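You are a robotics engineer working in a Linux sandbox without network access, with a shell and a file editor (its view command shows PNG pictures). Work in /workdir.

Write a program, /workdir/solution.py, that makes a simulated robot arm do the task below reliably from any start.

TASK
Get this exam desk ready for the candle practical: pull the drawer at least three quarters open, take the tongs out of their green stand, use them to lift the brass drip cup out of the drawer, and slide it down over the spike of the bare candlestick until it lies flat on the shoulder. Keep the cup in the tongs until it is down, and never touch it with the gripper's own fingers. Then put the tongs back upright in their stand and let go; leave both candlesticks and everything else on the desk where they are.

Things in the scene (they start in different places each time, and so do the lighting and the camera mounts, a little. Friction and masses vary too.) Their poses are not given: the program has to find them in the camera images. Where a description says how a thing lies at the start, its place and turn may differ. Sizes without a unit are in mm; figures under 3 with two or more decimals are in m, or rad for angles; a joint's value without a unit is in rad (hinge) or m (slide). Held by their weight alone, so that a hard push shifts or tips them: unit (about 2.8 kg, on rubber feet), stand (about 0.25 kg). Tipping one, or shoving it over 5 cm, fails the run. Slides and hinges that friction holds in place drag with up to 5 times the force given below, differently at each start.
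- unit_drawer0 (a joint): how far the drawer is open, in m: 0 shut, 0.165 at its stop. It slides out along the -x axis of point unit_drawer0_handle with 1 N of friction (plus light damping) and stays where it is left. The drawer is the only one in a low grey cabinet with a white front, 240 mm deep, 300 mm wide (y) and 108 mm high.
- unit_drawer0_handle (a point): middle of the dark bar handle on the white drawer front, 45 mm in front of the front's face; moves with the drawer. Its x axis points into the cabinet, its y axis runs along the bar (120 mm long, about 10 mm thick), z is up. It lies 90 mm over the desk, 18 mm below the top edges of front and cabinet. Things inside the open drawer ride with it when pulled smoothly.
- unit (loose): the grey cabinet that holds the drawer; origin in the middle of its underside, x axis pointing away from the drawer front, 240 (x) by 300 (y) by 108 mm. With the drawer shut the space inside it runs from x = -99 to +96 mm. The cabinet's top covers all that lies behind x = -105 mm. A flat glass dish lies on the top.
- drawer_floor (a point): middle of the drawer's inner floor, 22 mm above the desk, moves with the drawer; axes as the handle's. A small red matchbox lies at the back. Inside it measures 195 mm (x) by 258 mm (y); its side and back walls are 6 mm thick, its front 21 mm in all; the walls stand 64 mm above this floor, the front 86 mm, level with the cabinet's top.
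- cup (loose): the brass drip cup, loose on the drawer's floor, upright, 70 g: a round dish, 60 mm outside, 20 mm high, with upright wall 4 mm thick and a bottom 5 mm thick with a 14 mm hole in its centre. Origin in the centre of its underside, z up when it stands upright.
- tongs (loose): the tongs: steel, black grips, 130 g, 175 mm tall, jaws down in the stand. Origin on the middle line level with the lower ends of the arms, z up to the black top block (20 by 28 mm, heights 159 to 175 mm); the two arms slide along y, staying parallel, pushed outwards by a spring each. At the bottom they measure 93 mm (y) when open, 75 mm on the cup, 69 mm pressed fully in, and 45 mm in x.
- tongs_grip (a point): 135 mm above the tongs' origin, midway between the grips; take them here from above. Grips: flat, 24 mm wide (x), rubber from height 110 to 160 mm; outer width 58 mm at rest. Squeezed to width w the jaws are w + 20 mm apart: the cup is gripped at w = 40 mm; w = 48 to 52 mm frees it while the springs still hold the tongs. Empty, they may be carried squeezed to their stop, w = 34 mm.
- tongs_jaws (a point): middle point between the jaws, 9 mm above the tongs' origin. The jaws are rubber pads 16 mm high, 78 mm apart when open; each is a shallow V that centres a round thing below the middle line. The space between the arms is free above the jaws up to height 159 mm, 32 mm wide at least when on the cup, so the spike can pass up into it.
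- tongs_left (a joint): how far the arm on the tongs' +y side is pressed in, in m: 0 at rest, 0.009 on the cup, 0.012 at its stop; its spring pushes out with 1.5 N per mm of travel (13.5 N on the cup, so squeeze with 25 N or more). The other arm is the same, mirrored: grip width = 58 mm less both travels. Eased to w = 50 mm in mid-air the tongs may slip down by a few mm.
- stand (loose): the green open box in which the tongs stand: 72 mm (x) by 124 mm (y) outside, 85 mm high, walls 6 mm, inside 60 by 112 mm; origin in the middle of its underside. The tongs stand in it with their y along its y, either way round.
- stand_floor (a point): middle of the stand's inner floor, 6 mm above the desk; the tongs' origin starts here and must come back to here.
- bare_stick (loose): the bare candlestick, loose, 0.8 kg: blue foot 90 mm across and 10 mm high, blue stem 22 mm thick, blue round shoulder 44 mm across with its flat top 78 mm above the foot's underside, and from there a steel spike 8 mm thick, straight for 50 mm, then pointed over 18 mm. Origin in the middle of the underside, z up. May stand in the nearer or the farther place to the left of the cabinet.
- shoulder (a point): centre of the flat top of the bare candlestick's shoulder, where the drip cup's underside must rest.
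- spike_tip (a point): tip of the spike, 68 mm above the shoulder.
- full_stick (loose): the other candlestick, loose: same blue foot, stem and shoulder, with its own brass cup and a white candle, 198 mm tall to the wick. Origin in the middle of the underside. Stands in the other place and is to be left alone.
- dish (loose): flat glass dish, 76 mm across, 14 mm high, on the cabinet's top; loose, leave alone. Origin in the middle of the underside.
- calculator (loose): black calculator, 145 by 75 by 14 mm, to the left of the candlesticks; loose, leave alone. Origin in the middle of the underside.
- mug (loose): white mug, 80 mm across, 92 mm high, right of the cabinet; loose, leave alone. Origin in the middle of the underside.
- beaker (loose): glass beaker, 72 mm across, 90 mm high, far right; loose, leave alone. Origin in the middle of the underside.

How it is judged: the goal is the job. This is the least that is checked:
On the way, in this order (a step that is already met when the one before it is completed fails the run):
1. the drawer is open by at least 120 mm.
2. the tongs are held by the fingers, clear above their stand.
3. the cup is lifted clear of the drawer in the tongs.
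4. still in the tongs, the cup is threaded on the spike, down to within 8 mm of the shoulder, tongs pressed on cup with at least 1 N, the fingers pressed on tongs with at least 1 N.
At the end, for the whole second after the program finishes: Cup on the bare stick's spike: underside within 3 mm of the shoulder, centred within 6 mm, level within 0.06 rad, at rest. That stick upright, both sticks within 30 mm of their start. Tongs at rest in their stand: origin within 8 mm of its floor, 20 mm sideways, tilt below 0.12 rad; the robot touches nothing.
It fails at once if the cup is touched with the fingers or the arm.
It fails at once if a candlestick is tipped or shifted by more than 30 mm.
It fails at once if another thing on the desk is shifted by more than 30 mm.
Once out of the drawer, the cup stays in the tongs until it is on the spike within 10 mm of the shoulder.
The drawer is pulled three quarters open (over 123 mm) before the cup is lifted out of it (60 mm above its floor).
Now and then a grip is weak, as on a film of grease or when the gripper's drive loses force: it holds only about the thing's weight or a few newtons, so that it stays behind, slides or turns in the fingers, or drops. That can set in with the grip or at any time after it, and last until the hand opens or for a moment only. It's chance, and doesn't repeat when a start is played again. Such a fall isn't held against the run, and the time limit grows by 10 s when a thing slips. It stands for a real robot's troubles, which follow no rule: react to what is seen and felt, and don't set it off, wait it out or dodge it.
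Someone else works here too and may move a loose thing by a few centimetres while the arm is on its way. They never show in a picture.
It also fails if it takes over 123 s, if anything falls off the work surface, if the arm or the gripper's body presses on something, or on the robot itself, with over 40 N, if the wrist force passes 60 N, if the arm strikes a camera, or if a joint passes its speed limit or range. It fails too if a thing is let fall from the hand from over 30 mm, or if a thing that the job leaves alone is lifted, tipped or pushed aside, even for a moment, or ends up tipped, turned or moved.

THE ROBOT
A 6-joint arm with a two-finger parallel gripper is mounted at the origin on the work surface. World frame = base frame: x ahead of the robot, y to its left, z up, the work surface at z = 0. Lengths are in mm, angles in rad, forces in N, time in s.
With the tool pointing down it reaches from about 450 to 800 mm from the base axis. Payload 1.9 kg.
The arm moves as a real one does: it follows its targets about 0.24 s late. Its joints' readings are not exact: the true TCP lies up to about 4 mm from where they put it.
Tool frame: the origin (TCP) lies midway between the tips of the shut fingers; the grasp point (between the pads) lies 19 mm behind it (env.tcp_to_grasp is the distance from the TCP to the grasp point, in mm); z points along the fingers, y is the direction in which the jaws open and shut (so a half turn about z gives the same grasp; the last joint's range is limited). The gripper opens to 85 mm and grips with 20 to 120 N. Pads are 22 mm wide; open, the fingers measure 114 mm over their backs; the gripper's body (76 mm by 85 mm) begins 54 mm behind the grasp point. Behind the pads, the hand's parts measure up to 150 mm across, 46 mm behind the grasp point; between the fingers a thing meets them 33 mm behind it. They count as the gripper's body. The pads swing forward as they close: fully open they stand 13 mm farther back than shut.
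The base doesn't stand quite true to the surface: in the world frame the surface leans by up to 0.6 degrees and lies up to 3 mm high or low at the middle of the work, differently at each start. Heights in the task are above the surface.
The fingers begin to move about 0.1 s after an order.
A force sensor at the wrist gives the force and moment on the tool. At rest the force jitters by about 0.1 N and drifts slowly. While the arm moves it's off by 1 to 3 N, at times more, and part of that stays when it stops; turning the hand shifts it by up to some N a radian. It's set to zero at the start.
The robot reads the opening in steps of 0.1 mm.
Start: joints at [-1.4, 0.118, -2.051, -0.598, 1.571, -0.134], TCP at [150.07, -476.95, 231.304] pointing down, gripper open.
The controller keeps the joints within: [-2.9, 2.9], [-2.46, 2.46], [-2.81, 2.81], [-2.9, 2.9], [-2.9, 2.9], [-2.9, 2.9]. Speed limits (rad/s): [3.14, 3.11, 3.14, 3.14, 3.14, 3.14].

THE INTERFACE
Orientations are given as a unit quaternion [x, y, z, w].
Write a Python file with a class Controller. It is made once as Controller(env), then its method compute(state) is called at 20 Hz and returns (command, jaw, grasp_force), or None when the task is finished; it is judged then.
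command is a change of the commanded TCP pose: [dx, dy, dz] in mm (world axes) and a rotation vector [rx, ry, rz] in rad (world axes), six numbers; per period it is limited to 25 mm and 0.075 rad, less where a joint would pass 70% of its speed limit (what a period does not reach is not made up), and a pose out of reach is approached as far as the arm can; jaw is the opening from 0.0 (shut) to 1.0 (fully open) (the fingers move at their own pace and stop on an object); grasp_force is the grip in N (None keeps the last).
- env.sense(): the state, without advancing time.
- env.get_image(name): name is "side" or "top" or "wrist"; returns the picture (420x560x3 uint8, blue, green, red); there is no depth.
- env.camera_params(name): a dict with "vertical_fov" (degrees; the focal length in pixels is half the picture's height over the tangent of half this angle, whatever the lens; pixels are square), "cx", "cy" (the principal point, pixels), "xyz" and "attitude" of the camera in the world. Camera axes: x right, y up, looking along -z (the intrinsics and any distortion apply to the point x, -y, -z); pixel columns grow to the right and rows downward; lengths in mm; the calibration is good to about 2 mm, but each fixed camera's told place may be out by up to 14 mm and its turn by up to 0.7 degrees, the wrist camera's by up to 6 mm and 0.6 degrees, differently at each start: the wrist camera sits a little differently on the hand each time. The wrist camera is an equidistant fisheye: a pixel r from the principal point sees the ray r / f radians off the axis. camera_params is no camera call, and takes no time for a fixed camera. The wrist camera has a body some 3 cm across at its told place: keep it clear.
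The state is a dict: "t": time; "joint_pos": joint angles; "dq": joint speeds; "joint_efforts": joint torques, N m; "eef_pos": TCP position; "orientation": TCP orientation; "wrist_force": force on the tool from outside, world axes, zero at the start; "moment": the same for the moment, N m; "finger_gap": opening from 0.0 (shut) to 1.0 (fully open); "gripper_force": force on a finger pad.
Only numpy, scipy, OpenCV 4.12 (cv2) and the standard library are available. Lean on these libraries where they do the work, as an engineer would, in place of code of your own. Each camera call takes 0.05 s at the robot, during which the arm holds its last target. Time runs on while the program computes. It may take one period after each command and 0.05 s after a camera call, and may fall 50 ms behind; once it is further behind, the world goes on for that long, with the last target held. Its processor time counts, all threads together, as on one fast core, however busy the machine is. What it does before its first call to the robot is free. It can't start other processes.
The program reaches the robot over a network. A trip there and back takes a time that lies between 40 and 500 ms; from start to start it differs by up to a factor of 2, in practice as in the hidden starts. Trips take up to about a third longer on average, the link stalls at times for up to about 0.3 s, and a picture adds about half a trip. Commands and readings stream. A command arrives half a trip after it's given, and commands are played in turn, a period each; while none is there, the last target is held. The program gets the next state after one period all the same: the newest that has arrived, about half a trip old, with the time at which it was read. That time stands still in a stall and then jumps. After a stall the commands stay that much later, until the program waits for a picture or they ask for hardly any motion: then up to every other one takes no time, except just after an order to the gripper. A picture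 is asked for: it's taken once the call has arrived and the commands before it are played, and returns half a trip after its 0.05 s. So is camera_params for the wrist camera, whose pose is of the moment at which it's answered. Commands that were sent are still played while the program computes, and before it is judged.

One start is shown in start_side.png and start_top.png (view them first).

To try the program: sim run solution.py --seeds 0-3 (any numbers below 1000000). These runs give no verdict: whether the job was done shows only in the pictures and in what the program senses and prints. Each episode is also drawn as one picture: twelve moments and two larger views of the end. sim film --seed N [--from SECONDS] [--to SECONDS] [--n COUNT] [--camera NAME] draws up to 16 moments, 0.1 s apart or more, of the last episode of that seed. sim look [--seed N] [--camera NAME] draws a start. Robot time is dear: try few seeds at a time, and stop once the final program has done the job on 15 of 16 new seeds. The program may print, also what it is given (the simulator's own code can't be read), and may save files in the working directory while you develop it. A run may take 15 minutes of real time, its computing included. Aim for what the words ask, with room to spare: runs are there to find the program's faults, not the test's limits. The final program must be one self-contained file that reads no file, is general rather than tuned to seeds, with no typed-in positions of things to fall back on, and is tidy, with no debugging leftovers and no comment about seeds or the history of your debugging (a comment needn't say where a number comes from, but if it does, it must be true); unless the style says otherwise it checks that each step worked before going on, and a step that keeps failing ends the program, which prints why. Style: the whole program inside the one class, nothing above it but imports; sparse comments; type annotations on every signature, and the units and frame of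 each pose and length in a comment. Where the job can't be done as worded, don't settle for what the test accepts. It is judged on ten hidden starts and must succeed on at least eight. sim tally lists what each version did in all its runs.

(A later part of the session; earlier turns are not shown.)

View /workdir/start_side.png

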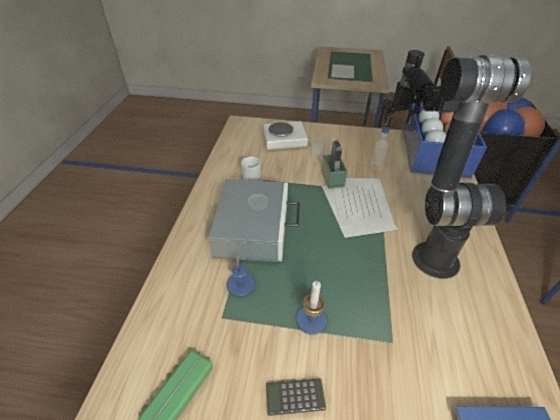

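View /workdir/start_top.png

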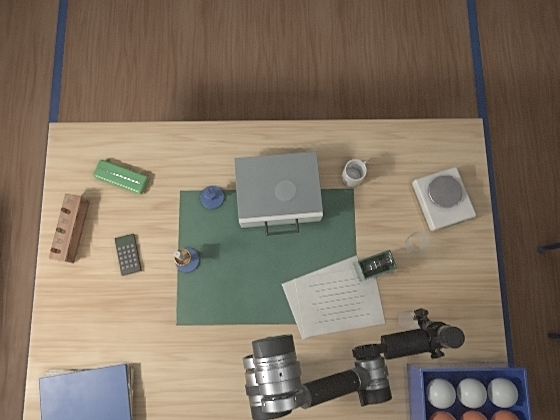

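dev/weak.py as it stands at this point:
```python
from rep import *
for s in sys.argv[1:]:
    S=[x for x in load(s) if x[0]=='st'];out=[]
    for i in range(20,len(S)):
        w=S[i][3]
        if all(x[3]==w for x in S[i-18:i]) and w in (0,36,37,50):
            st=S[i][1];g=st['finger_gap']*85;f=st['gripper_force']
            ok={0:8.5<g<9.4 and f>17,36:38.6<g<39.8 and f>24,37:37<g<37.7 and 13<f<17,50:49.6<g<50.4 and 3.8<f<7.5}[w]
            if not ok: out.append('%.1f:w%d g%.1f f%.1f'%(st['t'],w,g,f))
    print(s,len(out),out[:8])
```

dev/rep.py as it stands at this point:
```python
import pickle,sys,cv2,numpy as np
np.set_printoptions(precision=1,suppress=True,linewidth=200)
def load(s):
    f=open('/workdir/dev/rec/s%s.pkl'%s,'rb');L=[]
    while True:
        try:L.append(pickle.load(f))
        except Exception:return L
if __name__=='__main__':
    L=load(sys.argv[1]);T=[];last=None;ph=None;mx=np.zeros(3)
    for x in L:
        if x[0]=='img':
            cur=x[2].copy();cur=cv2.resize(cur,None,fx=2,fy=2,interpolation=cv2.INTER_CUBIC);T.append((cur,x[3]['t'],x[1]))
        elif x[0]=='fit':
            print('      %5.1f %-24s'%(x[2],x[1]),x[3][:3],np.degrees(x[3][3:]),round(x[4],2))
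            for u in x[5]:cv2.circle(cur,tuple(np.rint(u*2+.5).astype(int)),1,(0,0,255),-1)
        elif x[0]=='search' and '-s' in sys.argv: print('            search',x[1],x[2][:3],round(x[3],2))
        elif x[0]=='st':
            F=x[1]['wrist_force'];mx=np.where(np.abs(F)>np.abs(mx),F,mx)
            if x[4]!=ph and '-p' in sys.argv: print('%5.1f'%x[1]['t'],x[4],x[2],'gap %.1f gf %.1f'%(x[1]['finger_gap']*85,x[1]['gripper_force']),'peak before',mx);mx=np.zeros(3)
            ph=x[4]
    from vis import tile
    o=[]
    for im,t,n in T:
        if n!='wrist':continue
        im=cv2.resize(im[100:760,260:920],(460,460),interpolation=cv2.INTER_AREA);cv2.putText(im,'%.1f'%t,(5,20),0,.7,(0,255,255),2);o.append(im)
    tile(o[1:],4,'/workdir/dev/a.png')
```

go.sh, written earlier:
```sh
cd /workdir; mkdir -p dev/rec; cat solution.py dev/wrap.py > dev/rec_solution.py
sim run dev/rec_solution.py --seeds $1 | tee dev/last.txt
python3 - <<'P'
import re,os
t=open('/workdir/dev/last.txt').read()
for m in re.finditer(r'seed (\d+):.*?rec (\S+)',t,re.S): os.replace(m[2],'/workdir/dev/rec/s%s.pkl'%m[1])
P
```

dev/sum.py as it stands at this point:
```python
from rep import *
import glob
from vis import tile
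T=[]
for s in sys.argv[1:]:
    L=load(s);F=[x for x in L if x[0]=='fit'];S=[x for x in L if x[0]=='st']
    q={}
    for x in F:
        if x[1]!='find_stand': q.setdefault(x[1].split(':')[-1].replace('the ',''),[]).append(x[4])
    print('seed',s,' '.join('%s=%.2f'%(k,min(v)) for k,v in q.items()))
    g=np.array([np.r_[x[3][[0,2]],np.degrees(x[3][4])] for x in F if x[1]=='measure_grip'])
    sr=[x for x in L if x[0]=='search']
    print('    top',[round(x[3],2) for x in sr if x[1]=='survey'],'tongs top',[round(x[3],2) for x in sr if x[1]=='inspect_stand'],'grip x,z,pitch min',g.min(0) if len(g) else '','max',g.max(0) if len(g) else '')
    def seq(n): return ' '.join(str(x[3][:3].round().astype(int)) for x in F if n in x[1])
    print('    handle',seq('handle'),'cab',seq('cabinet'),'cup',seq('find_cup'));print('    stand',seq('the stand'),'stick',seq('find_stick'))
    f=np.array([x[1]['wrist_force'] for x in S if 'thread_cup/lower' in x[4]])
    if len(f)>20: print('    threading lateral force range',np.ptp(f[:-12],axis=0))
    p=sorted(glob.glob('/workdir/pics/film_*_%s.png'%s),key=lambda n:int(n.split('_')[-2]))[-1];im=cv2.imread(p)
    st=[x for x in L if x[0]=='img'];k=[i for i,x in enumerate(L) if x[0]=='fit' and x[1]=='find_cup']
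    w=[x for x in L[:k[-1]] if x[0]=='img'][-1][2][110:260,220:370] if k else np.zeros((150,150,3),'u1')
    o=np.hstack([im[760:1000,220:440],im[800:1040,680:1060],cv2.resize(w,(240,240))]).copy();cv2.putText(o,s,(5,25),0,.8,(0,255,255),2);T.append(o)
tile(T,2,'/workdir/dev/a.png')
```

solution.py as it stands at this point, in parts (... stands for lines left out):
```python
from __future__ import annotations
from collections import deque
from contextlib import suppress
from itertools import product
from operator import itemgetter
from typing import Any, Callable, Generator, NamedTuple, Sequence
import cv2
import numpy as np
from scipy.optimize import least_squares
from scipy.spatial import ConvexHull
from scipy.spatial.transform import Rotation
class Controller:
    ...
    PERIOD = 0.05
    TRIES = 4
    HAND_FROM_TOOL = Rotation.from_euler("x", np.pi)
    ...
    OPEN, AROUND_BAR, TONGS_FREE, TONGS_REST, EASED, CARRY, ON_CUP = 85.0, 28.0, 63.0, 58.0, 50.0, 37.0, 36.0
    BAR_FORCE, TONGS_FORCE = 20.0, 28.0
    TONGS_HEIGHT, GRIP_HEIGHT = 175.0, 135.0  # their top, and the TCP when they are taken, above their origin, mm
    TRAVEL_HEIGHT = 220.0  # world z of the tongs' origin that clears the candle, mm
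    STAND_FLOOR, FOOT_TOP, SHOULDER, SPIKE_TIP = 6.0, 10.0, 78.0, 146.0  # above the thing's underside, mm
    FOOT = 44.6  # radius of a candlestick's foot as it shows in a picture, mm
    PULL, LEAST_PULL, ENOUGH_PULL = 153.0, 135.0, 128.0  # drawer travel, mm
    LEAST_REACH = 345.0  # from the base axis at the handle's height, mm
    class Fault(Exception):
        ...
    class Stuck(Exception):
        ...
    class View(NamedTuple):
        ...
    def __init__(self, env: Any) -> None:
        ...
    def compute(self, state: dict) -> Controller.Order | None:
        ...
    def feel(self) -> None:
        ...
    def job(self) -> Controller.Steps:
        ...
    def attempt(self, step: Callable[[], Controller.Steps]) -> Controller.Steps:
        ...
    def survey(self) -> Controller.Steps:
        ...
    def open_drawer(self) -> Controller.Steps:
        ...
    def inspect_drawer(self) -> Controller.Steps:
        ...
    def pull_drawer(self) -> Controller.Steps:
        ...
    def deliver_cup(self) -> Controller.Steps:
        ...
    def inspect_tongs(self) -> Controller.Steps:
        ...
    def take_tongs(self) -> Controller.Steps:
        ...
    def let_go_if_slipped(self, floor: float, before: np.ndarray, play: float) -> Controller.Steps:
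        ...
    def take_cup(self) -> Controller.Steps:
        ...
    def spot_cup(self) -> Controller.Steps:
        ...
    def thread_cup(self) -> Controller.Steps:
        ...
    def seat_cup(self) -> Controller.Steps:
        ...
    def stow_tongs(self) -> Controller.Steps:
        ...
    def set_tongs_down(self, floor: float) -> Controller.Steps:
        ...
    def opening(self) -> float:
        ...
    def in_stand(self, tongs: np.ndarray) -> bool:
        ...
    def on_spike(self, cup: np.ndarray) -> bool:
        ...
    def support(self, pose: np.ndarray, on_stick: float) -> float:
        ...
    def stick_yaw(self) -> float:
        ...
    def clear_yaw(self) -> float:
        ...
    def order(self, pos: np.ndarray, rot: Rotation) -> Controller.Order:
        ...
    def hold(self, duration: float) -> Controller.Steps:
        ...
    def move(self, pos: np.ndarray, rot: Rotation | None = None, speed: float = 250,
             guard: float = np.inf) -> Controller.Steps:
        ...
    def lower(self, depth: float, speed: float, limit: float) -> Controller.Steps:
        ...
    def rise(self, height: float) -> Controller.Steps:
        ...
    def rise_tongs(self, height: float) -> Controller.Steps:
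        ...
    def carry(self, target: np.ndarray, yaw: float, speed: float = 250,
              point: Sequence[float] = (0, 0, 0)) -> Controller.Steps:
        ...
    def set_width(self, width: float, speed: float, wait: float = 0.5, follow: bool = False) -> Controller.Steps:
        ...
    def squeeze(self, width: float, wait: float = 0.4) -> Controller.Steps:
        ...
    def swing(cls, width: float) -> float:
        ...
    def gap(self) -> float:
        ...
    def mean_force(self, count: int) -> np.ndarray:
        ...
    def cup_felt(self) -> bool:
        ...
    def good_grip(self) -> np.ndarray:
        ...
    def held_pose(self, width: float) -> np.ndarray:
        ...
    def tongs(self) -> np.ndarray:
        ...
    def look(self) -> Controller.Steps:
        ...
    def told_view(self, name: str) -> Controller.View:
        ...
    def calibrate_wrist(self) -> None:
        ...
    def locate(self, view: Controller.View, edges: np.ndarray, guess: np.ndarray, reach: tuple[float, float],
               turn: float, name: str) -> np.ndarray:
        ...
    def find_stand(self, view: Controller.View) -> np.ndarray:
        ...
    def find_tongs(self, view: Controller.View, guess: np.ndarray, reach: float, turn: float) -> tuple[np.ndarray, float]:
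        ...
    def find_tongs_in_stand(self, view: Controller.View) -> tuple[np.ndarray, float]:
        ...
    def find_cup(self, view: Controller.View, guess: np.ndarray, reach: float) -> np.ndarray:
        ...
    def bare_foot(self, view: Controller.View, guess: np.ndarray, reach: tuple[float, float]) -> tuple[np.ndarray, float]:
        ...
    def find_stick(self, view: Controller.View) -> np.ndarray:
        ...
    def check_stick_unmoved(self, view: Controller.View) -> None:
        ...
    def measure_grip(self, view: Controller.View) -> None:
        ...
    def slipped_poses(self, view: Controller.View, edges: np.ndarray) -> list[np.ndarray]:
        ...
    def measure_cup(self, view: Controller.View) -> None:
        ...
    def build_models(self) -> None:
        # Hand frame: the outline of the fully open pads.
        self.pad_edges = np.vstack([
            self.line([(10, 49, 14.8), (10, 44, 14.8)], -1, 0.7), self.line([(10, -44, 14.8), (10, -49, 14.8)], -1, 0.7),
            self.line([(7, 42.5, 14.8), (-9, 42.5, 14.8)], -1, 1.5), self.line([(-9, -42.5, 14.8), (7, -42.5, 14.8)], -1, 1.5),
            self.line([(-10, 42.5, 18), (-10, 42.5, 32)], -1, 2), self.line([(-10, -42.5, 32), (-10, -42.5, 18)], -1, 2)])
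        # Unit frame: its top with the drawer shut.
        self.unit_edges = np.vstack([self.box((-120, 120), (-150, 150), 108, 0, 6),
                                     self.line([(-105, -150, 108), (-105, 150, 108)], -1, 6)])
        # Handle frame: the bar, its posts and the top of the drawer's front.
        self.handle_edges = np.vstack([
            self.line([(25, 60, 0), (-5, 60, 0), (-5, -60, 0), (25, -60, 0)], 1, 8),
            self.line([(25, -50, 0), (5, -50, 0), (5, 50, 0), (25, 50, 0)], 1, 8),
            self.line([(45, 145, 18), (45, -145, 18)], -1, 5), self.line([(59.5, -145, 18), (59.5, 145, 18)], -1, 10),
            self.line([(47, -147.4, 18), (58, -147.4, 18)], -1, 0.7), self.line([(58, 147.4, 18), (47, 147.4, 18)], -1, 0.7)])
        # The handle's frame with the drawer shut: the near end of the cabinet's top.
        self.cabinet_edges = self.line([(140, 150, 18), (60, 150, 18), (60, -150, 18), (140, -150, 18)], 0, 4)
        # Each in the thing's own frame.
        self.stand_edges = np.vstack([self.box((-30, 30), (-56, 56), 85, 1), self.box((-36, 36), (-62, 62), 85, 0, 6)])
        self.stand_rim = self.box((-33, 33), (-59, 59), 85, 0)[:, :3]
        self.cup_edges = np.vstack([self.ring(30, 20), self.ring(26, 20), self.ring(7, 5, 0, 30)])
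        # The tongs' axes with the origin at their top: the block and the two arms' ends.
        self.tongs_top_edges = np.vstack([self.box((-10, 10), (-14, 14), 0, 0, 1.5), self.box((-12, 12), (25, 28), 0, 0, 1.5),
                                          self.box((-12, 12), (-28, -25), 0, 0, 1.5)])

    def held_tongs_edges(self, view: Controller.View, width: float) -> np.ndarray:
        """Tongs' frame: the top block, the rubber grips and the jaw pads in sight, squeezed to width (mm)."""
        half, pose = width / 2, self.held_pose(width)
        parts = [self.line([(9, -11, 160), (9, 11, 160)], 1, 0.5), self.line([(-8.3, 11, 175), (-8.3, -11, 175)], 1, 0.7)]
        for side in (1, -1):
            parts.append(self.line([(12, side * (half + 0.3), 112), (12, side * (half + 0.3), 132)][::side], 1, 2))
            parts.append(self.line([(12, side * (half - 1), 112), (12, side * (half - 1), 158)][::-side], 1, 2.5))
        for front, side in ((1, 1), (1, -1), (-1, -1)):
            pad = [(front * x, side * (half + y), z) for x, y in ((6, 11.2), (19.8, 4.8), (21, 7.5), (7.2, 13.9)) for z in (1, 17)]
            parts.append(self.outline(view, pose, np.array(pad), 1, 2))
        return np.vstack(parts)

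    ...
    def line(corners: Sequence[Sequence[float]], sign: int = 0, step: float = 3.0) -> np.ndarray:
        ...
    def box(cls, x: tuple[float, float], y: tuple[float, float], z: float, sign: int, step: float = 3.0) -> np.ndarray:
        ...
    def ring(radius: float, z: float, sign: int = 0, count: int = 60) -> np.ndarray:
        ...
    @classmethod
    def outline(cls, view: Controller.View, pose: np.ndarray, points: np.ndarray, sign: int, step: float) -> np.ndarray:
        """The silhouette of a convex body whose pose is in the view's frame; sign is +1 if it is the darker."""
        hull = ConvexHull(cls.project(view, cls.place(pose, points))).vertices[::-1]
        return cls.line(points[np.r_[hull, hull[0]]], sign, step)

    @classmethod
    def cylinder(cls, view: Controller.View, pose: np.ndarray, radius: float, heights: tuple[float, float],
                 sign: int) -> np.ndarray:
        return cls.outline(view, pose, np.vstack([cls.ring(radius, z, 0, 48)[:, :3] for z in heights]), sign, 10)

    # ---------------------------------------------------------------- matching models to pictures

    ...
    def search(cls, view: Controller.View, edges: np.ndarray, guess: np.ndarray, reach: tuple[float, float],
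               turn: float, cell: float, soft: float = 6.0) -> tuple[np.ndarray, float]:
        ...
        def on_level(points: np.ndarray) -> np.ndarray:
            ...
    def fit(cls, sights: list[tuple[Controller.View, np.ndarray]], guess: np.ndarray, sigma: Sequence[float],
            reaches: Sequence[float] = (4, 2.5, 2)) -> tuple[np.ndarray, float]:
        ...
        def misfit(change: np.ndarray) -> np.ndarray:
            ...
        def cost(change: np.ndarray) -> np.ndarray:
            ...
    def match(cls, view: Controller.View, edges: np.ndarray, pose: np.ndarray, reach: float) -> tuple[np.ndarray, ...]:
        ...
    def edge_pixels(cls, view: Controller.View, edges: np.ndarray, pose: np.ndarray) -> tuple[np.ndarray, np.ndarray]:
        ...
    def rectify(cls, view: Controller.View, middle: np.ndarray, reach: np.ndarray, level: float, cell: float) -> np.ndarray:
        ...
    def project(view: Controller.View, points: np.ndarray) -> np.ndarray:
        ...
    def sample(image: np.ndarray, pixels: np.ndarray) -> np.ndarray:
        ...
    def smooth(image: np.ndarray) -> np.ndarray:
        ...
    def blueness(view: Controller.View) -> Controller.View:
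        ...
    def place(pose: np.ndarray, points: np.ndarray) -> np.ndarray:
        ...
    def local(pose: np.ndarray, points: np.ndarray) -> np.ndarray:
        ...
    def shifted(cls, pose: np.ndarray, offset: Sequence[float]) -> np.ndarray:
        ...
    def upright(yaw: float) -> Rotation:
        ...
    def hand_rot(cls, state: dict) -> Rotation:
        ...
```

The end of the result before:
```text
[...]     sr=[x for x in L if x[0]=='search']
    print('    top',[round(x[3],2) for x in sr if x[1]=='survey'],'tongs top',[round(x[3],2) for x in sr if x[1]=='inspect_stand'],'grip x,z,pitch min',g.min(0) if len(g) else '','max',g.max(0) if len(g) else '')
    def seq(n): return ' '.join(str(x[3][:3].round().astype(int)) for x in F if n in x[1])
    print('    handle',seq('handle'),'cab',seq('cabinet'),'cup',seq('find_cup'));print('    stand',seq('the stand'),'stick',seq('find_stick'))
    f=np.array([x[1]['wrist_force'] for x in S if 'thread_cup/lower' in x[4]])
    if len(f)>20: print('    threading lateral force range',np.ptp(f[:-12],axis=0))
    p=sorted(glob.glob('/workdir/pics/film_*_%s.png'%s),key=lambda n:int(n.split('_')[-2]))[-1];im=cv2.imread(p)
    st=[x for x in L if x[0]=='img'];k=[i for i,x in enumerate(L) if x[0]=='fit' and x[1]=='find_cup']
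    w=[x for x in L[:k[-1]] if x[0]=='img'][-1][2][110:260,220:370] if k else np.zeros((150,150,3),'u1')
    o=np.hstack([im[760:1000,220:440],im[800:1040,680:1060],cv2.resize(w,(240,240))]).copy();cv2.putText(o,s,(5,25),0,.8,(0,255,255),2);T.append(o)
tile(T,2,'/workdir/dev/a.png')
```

```bash
cd /workdir && python3 - <<'P'
s=open('solution.py').read()
a='''    def cylinder(cls'''
import re
print(s.splitlines()[721])
s=s.replace('''        self.tongs_top_edges = np.vstack([self.box((-10, 10), (-14, 14), 0, 0, 1.5), self.box((-12, 12), (25, 28), 0, 0, 1.5),
                                          self.box((-12, 12), (-28, -25), 0, 0, 1.5)])''','''        self.tongs_top_edges = np.vstack([
            self.box((-10, 10), (-14, 14), 0, 0, 1.5),
            self.box((-12, 12), (25, 28), 0, 0, 1.5), self.box((-12, 12), (-28, -25), 0, 0, 1.5)])''')
s=s.replace('''            pad = [(front * x, side * (half + y), z) for x, y in ((6, 11.2), (19.8, 4.8), (21, 7.5), (7.2, 13.9)) for z in (1, 17)]
''','''            plan = (6, 11.2), (19.8, 4.8), (21, 7.5), (7.2, 13.9)
            pad = [(front * x, side * (half + y), z) for x, y in plan for z in (1, 17)]
''')
open('solution.py','w').write(s)
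P
awk 'length>128{print FILENAME":"FNR": "length}' solution.py; bash dev/go.sh 100-103; python3 dev/sum.py 100 101 102 103
```

```text
            pad = [(front * x, side * (half + y), z) for x, y in ((6, 11.2), (19.8, 4.8), (21, 7.5), (7.2, 13.9)) for z in (1, 17)]
seed 100: ran (75.36 s, 3.48 s of it while the program computed)
  peaks (forces smoothed over 0.04 s; joint_speed as a share of its limit): {'wrist_N': 17.47, 'joint_speed': 0.41}
  printed:
    rec /workdir/dev/rec/15588661725.pkl
    Done: the cup lies on the shoulder and the tongs are in their stand.
seed 101: ran (76.67 s, 2.82 s of it while the program computed)
  peaks (forces smoothed over 0.04 s; joint_speed as a share of its limit): {'wrist_N': 18.57, 'joint_speed': 0.39}
  printed:
    rec /workdir/dev/rec/15588567188.pkl
    Done: the cup lies on the shoulder and the tongs are in their stand.
seed 102: ran (76.2 s, 2.97 s of it while the program computed)
  peaks (forces smoothed over 0.04 s; joint_speed as a share of its limit): {'wrist_N': 18.97, 'joint_speed': 0.41}
  printed:
    rec /workdir/dev/rec/15588679469.pkl
    Done: the cup lies on the shoulder and the tongs are in their stand.
seed 103: ran (79.84 s, 3.38 s of it while the program computed)
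  peaks (forces smoothed over 0.04 s; joint_speed as a share of its limit): {'wrist_N': 16.98, 'joint_speed': 0.38}
  printed:
    rec /workdir/dev/rec/15588516162.pkl
    Done: the cup lies on the shoulder and the tongs are in their stand.
seed 100 drawn, picture: /workdir/pics/film_47_100.png
seed 101 drawn, picture: /workdir/pics/film_47_101.png
seed 102 drawn, picture: /workdir/pics/film_47_102.png
seed 103 drawn, picture: /workdir/pics/film_47_103.png
4 run
seed 100 calibrate_wrist=1.00 handle=0.90 cabinet=0.78 stand=0.92 find_tongs=0.50 measure_grip=0.36 find_cup=0.65 measure_cup=0.74 find_stick=0.75 check_stick_unmoved=1.00
    top [0.79, 0.69] tongs top [] grip x,z,pitch min [ -28.5 -177.   -13.2] max [  31.8 -136.6   14.5]
    handle [537  83  88] [382  98  89] cab [535  81  86] cup [525  98  21] [524  97  21] [376 235  78]
    stand [ 408 -233   -1] [ 408 -233   -2] [ 407 -233   -1] stick [373 234   0] [373 234  -1] [375 234   0] [375 234   0]
    threading lateral force range [1.2 1.2 1. ]
seed 101 calibrate_wrist=1.00 handle=0.97 cabinet=0.83 stand=0.87 find_tongs=0.45 measure_grip=0.47 find_cup=0.65 measure_cup=0.71 find_stick=0.87 check_stick_unmoved=1.00
    top [0.85, 0.66] tongs top [] grip x,z,pitch min [ -30.5 -184.7   -3.3] max [   4.2 -136.    10. ]
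    handle [605  61  87] [449  57  87] cab [605  61  85] cup [563 120  19] [563 119  19] [637 292  73]
    stand [ 475 -263   -3] [ 475 -262   -4] [ 475 -262   -3] stick [637 291  -2] [637 291  -5]
    threading lateral force range [1.  1.3 1.1]
seed 102 calibrate_wrist=0.96 handle=0.96 cabinet=0.81 stand=0.89 find_tongs=0.68 measure_grip=0.37 find_cup=0.73 measure_cup=0.67 find_stick=0.80 check_stick_unmoved=1.00
    top [0.85, 0.61] tongs top [] grip x,z,pitch min [ -26.4 -173.6  -10.3] max [  33.3 -136.1    7.9]
    handle [559  99  88] [405 104  88] cab [560  97  86] cup [534  95  20] [534  94  20] [555 303  76]
    stand [ 502 -212   -4] [ 501 -211   -6] [ 501 -211   -4] stick [555 305   0] [555 304  -3] [555 304   0] [555 304  -2]
    threading lateral force range [1.1 1.1 1.1]
seed 103 calibrate_wrist=0.98 handle=0.92 cabinet=0.84 stand=0.84 find_tongs=0.56 measure_grip=0.32 find_cup=0.69 measure_cup=0.69 find_stick=0.67 check_stick_unmoved=1.00
    top [0.85, 0.87] tongs top [] grip x,z,pitch min [ -36.4 -170.4  -11.1] max [  29.6 -137.1   14. ]
    handle [ 502 -141   86] [ 348 -155   86] cab [ 503 -141   85] cup [ 489 -197   18] [ 489 -198   18] [575 410  71]
    stand [ 365 -456   -4] [ 366 -455   -4] [ 366 -454   -6] [ 366 -455   -4] stick [574 410  -5] [574 410  -7] [574 409  -6] [574 409  -7]
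    threading lateral force range [1.7 0.9 1. ]
```

View /workdir/dev/a.png

View /workdir/pics/film_47_103.png

```bash
cd /workdir && sim tally | tail -3; python3 dev/weak.py 100 101 102 103 | head -40
```

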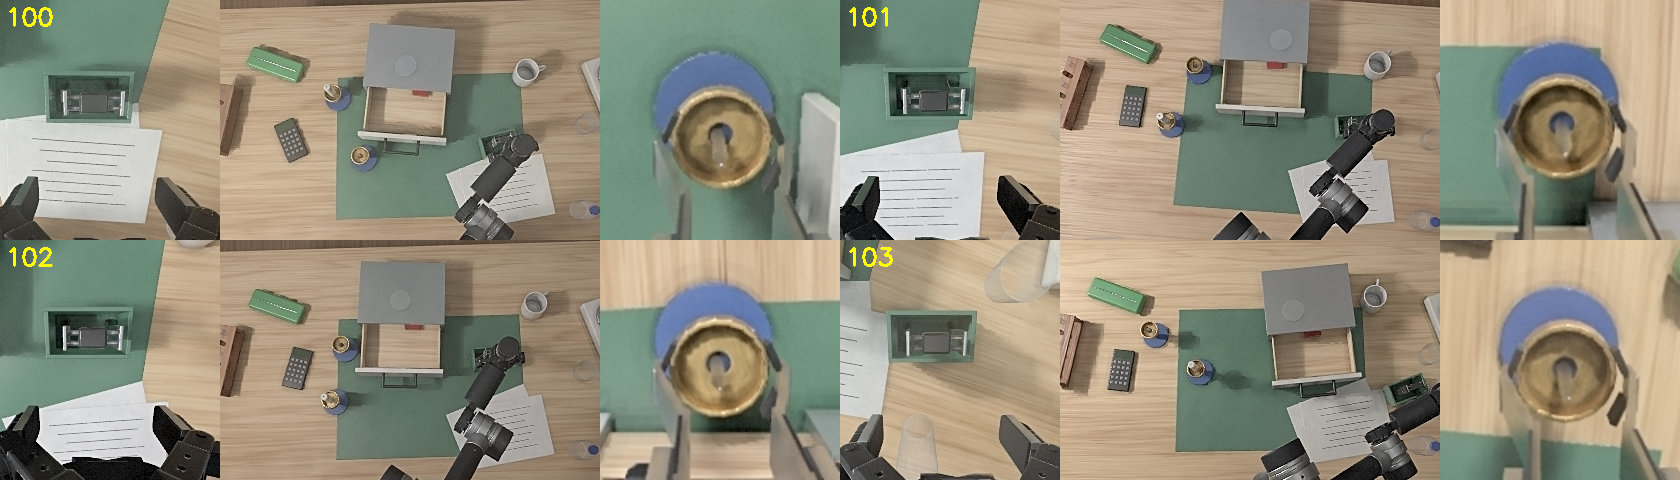

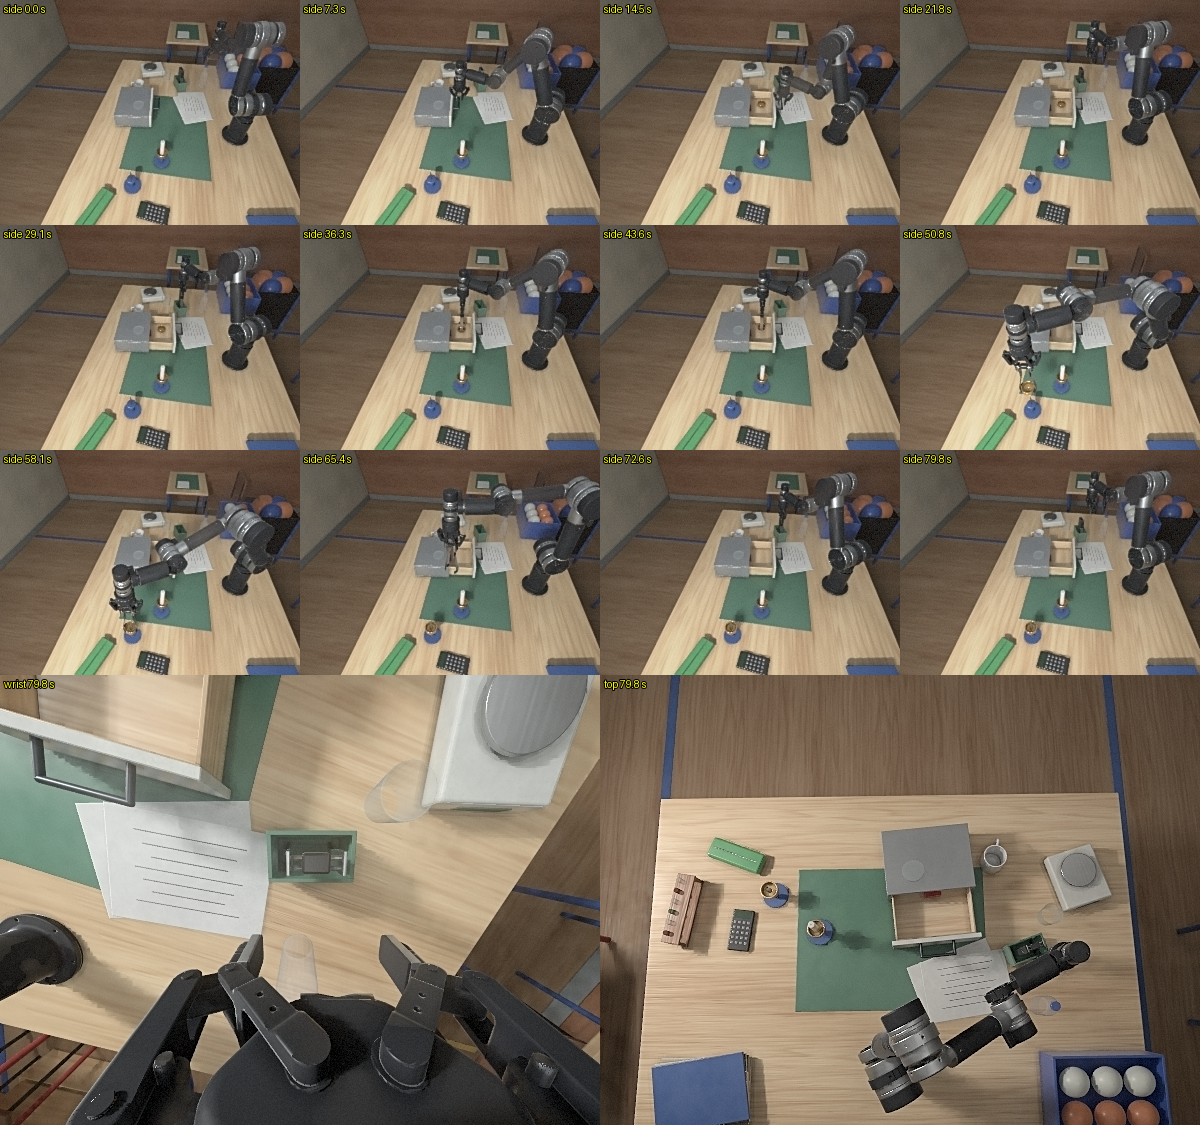

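```text
version 21, dev/inj_2.py: 1 runs, on seeds 2; peak wrist force 16 N, highest fall 152 mm, largest shift of a thing to be left alone 155 mm
version 22, dev/rec_solution.py: 4 runs, on seeds 100-103; peak wrist force 19 N, highest fall 1 mm, largest shift of a thing to be left alone 156 mm
The program as it stands hasn't run.
100 270 ['40.4:w36 g38.3 f30.0', '40.4:w36 g38.3 f30.0', '40.5:w36 g38.3 f30.0', '40.5:w36 g38.3 f30.0', '40.5:w36 g38.3 f30.0', '40.5:w36 g38.3 f30.0', '40.7:w36 g38.3 f30.0', '40.7:w36 g38.3 f30.0']
101 0 []
102 0 []
103 0 []
```

```bash
cd /workdir && cat dev/weak.py; cd dev; python3 - <<'P'
from rep import *
for s in (100,101,102,103):
    L=load(str(s));S=[x for x in L if x[0]=='st' and x[3]==36]
    print(s,[(round(x[1]['t'],1),round(x[1]['finger_gap']*85,1),round(x[1]['gripper_force'],1)) for x in S[::30]])
    print([ (x[3][:3].round(1)) for x in L if x[0]=='fit' and x[1]=='measure_cup'])
P
```

```bash
cd /workdir && sim run solution.py --seeds 104-107
```

```text
from rep import *
for s in sys.argv[1:]:
    S=[x for x in load(s) if x[0]=='st'];out=[]
    for i in range(20,len(S)):
        w=S[i][3]
        if all(x[3]==w for x in S[i-18:i]) and w in (0,36,37,50):
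            st=S[i][1];g=st['finger_gap']*85;f=st['gripper_force']
            ok={0:8.5<g<9.4 and f>17,36:38.6<g<39.8 and f>24,37:37<g<37.7 and 13<f<17,50:49.6<g<50.4 and 3.8<f<7.5}[w]
            if not ok: out.append('%.1f:w%d g%.1f f%.1f'%(st['t'],w,g,f))
    print(s,len(out),out[:8])
100 [(39.5, 47.3, 7.7), (41.6, 38.3, 30.0), (43.1, 38.3, 30.0), (44.6, 38.3, 30.0), (47.1, 38.3, 30.0), (49.3, 38.3, 30.0), (50.8, 38.3, 30.0), (52.3, 38.3, 30.0), (53.8, 38.3, 30.0), (55.3, 38.3, 30.0)]
[array([  -1.2,   -0.3, -140.7]), array([  -1.1,   -0.2, -140.6]), array([  -1.1,   -0.3, -140.7]), array([  -1. ,   -0.3, -140.5]), array([  -1.2,   -0.5, -140.8])]
101 [(40.8, 45.2, 9.6), (42.6, 39.2, 29.2), (44.2, 39.2, 29.2), (45.7, 39.2, 29.2), (47.6, 39.2, 29.2), (49.9, 39.2, 29.2), (51.4, 39.2, 29.2), (52.9, 39.2, 29.2), (54.4, 39.2, 29.2), (55.8, 39.2, 28.8)]
[array([   4.4,   -0.6, -140.9]), array([   4.6,   -0.5, -140.5]), array([   4.7,   -0.7, -140.5]), array([   4.6,   -0.8, -140.2])]
102 [(39.6, 46.8, 8.1), (41.5, 39.2, 29.1), (43.0, 39.2, 29.1), (44.5, 39.2, 29.1), (47.5, 39.2, 29.1), (49.8, 39.2, 29.1), (51.3, 39.2, 29.1), (52.8, 39.2, 29.1), (54.2, 39.2, 29.1), (55.8, 39.2, 29.2)]
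[array([  -1.3,    0.2, -140.2]), array([  -1. ,    0. , -139.5]), array([  -0.9,    0.1, -139.5]), array([  -0.9,    0.1, -139.5]), array([  -1. ,    0.1, -139. ])]
103 [(41.4, 47.1, 7.8), (43.4, 38.9, 28.4), (45.0, 38.9, 28.4), (46.4, 38.9, 28.4), (48.5, 38.9, 28.4), (50.7, 38.9, 28.4), (53.0, 38.9, 28.4), (54.5, 38.9, 28.4), (56.0, 38.9, 28.4), (57.4, 38.9, 28.4)]
[array([   0.6,   -0.1, -141.3]), array([   0.9,   -0.4, -141.4]), array([   1. ,   -0.3, -141.2]), array([   1.1,   -0.3, -141.4]), array([   0.8,   -0.5, -141.5])]
```

```text
seed 104: ran (75.82 s, 2.33 s of it while the program computed)
  peaks (forces smoothed over 0.04 s; joint_speed as a share of its limit): {'wrist_N': 21.26, 'joint_speed': 0.4}
  printed:
    Done: the cup lies on the shoulder and the tongs are in their stand.
seed 105: ran (79.52 s, 2.89 s of it while the program computed)
  peaks (forces smoothed over 0.04 s; joint_speed as a share of its limit): {'wrist_N': 16.64, 'joint_speed': 0.4}
  printed:
    Done: the cup lies on the shoulder and the tongs are in their stand.
seed 106: ran (76.68 s, 3.4 s of it while the program computed)
  peaks (forces smoothed over 0.04 s; joint_speed as a share of its limit): {'wrist_N': 16.82, 'joint_speed': 0.4}
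  printed:
    Done: the cup lies on the shoulder and the tongs are in their stand.
seed 107: ran (76.68 s, 2.38 s of it while the program computed)
  peaks (forces smoothed over 0.04 s; joint_speed as a share of its limit): {'wrist_N': 16.73, 'joint_speed': 0.4}
  printed:
    Done: the cup lies on the shoulder and the tongs are in their stand.
seed 104 drawn, picture: /workdir/pics/film_51_104.png
seed 105 drawn, picture: /workdir/pics/film_51_105.png
seed 106 drawn, picture: /workdir/pics/film_51_106.png
seed 107 drawn, picture: /workdir/pics/film_51_107.png
4 run
```

```bash
cd /workdir && sim run solution.py --seeds 108-111; sim tally | tail -3
cat > dev/ends.py <<'P'
import sys,glob,cv2,numpy as np
T=[]
for s in sys.argv[1:]:
    p=sorted(glob.glob('/workdir/pics/film_*_%s.png'%s),key=lambda n:int(n.split('_')[-2]))[-1];im=cv2.imread(p)
    o=np.hstack([im[760:1040,200:440],im[780:1060,650:1130],cv2.resize(im[40:225,70:290],(333,280)),cv2.resize(im[490:675,970:1190],(333,280))]).copy();cv2.putText(o,s,(5,25),0,.8,(0,255,255),2);T.append(o)
cv2.imwrite('/workdir/dev/a.png',np.vstack(T[:4]))
if T[4:]: cv2.imwrite('/workdir/dev/b.png',np.vstack(T[4:]))
P
python3 dev/ends.py 104 105 106 107 108 109 110 111
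```

```text
seed 108: ran (73.93 s, 2.31 s of it while the program computed)
  peaks (forces smoothed over 0.04 s; joint_speed as a share of its limit): {'wrist_N': 16.98, 'joint_speed': 0.41}
  printed:
    Done: the cup lies on the shoulder and the tongs are in their stand.
seed 109: ran (75.88 s, 2.43 s of it while the program computed)
  peaks (forces smoothed over 0.04 s; joint_speed as a share of its limit): {'wrist_N': 16.25, 'joint_speed': 0.4}
  printed:
    Done: the cup lies on the shoulder and the tongs are in their stand.
seed 110: ran (80.02 s, 3.53 s of it while the program computed)
  peaks (forces smoothed over 0.04 s; joint_speed as a share of its limit): {'wrist_N': 18.12, 'joint_speed': 0.4}
  printed:
    Done: the cup lies on the shoulder and the tongs are in their stand.
seed 111: ran (76.5 s, 2.33 s of it while the program computed)
  peaks (forces smoothed over 0.04 s; joint_speed as a share of its limit): {'wrist_N': 18.81, 'joint_speed': 0.41}
  printed:
    Done: the cup lies on the shoulder and the tongs are in their stand.
seed 108 drawn, picture: /workdir/pics/film_55_108.png
seed 109 drawn, picture: /workdir/pics/film_55_109.png
seed 110 drawn, picture: /workdir/pics/film_55_110.png
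seed 111 drawn, picture: /workdir/pics/film_55_111.png
4 run
version 21, dev/inj_2.py: 1 runs, on seeds 2; peak wrist force 16 N, highest fall 152 mm, largest shift of a thing to be left alone 155 mm
version 22, dev/rec_solution.py: 4 runs, on seeds 100-103; peak wrist force 19 N, highest fall 1 mm, largest shift of a thing to be left alone 156 mm
version 23, solution.py as it stands: 8 runs, on seeds 104-111; peak wrist force 21 N, highest fall 1 mm, largest shift of a thing to be left alone 155 mm
```

View /workdir/dev/a.png

View /workdir/dev/b.png

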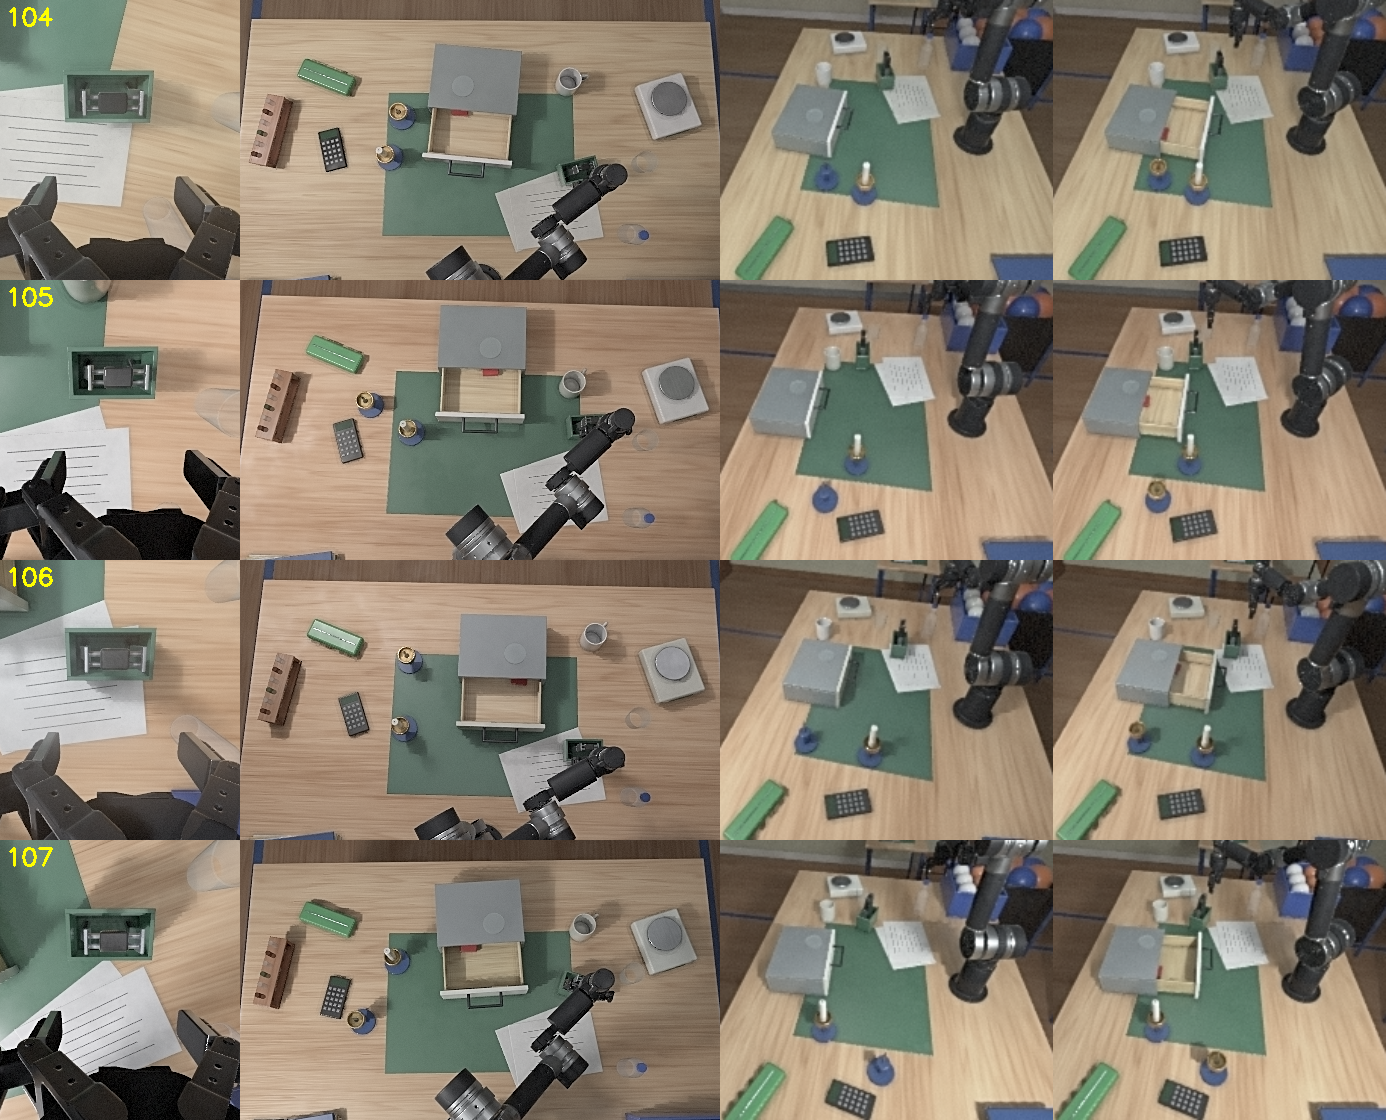

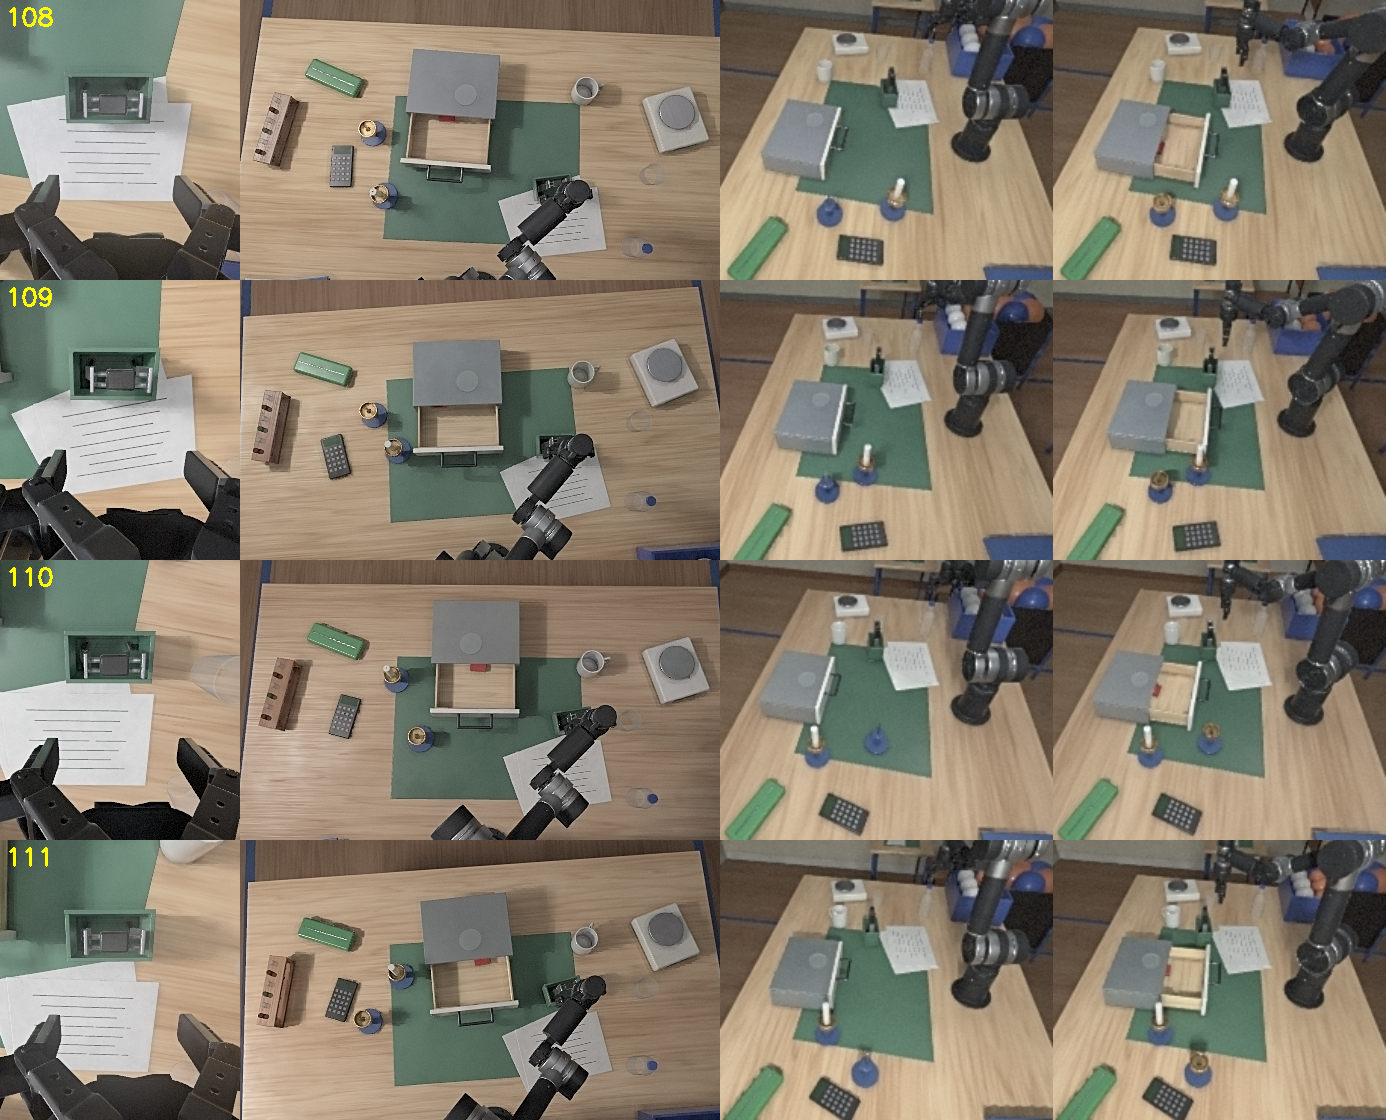

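```bash
cd /workdir && sim run solution.py --seeds 112-115; sim tally | tail -3; python3 dev/ends.py 112 113 114 115
```

```text
seed 112: ran (75.63 s, 2.48 s of it while the program computed)
  peaks (forces smoothed over 0.04 s; joint_speed as a share of its limit): {'wrist_N': 17.44, 'joint_speed': 0.41}
  printed:
    Done: the cup lies on the shoulder and the tongs are in their stand.
seed 113: ran (75.71 s, 3.73 s of it while the program computed)
  peaks (forces smoothed over 0.04 s; joint_speed as a share of its limit): {'wrist_N': 18.14, 'joint_speed': 0.4}
  printed:
    Done: the cup lies on the shoulder and the tongs are in their stand.
seed 114: ran (78.61 s, 3.88 s of it while the program computed)
  peaks (forces smoothed over 0.04 s; joint_speed as a share of its limit): {'wrist_N': 16.43, 'joint_speed': 0.4}
  printed:
    Done: the cup lies on the shoulder and the tongs are in their stand.
seed 115: ran (78.58 s, 2.88 s of it while the program computed)
  peaks (forces smoothed over 0.04 s; joint_speed as a share of its limit): {'wrist_N': 15.15, 'joint_speed': 0.38}
  printed:
    Done: the cup lies on the shoulder and the tongs are in their stand.
seed 112 drawn, picture: /workdir/pics/film_59_112.png
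seed 113 drawn, picture: /workdir/pics/film_59_113.png
seed 114 drawn, picture: /workdir/pics/film_59_114.png
seed 115 drawn, picture: /workdir/pics/film_59_115.png
4 run
version 21, dev/inj_2.py: 1 runs, on seeds 2; peak wrist force 16 N, highest fall 152 mm, largest shift of a thing to be left alone 155 mm
version 22, dev/rec_solution.py: 4 runs, on seeds 100-103; peak wrist force 19 N, highest fall 1 mm, largest shift of a thing to be left alone 156 mm
version 23, solution.py as it stands: 12 runs, on seeds 104-115; peak wrist force 21 N, highest fall 1 mm, largest shift of a thing to be left alone 155 mm
```

View /workdir/dev/a.png

```bash
cd /workdir && head -c $(stat -c%s solution.py) dev/rec_solution.py | cmp - solution.py && echo same; grep -n -i -E "seed|debug|open\(|pickle" solution.py; python3 -m pyflakes solution.py 2>&1 | head; wc -l solution.py
```

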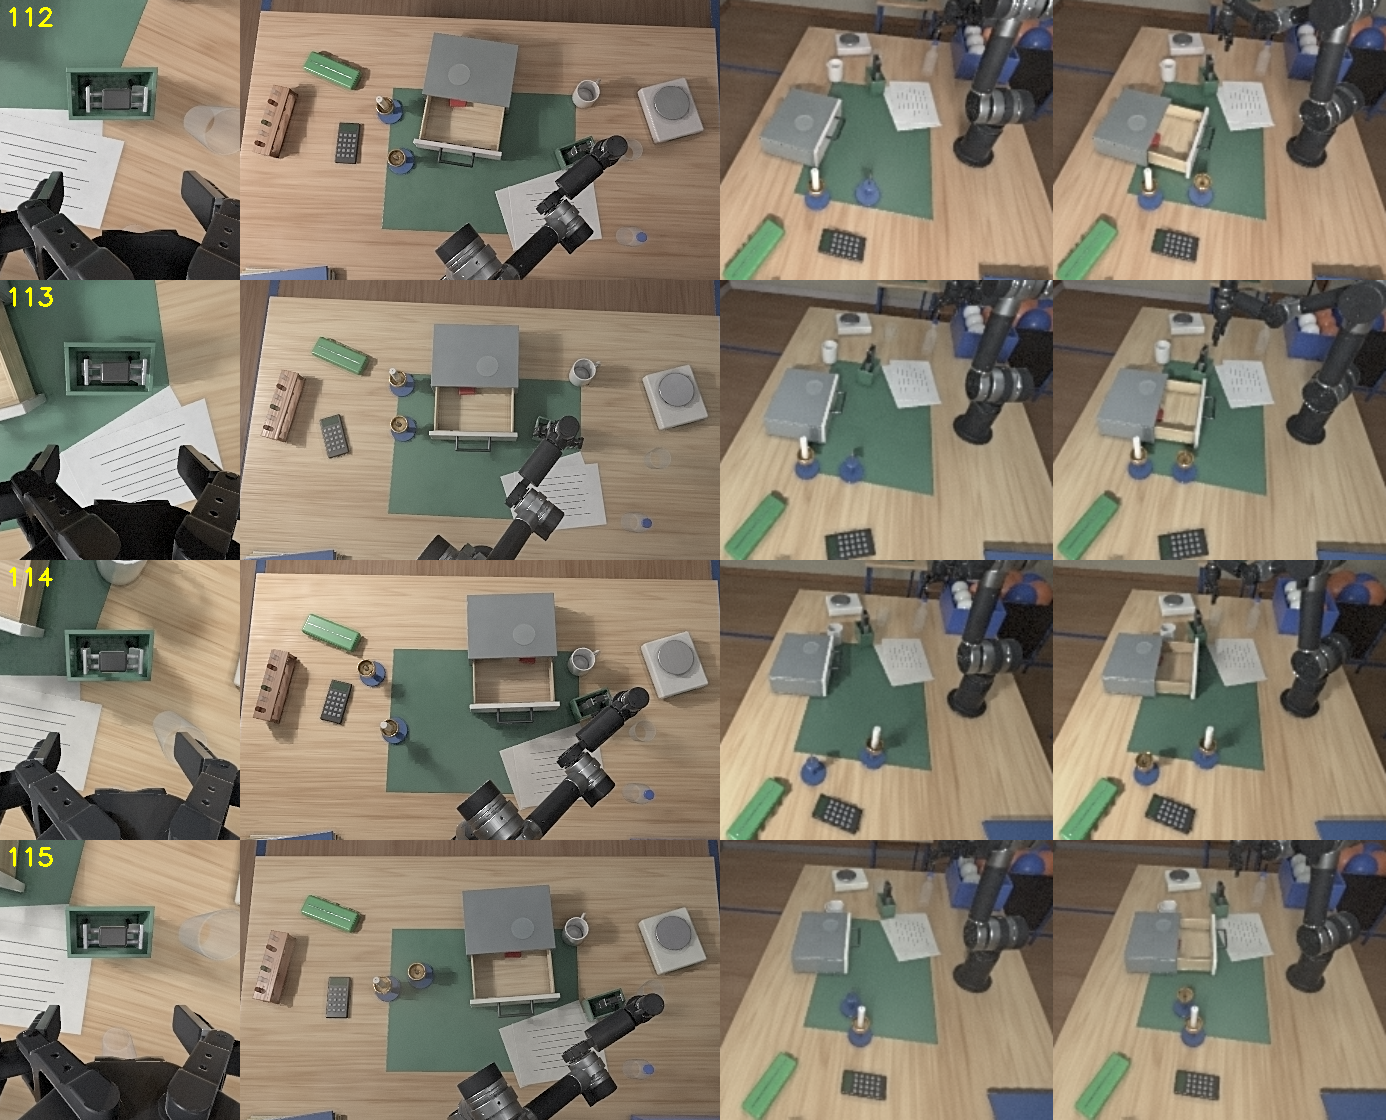

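```text
same
885 solution.py
```

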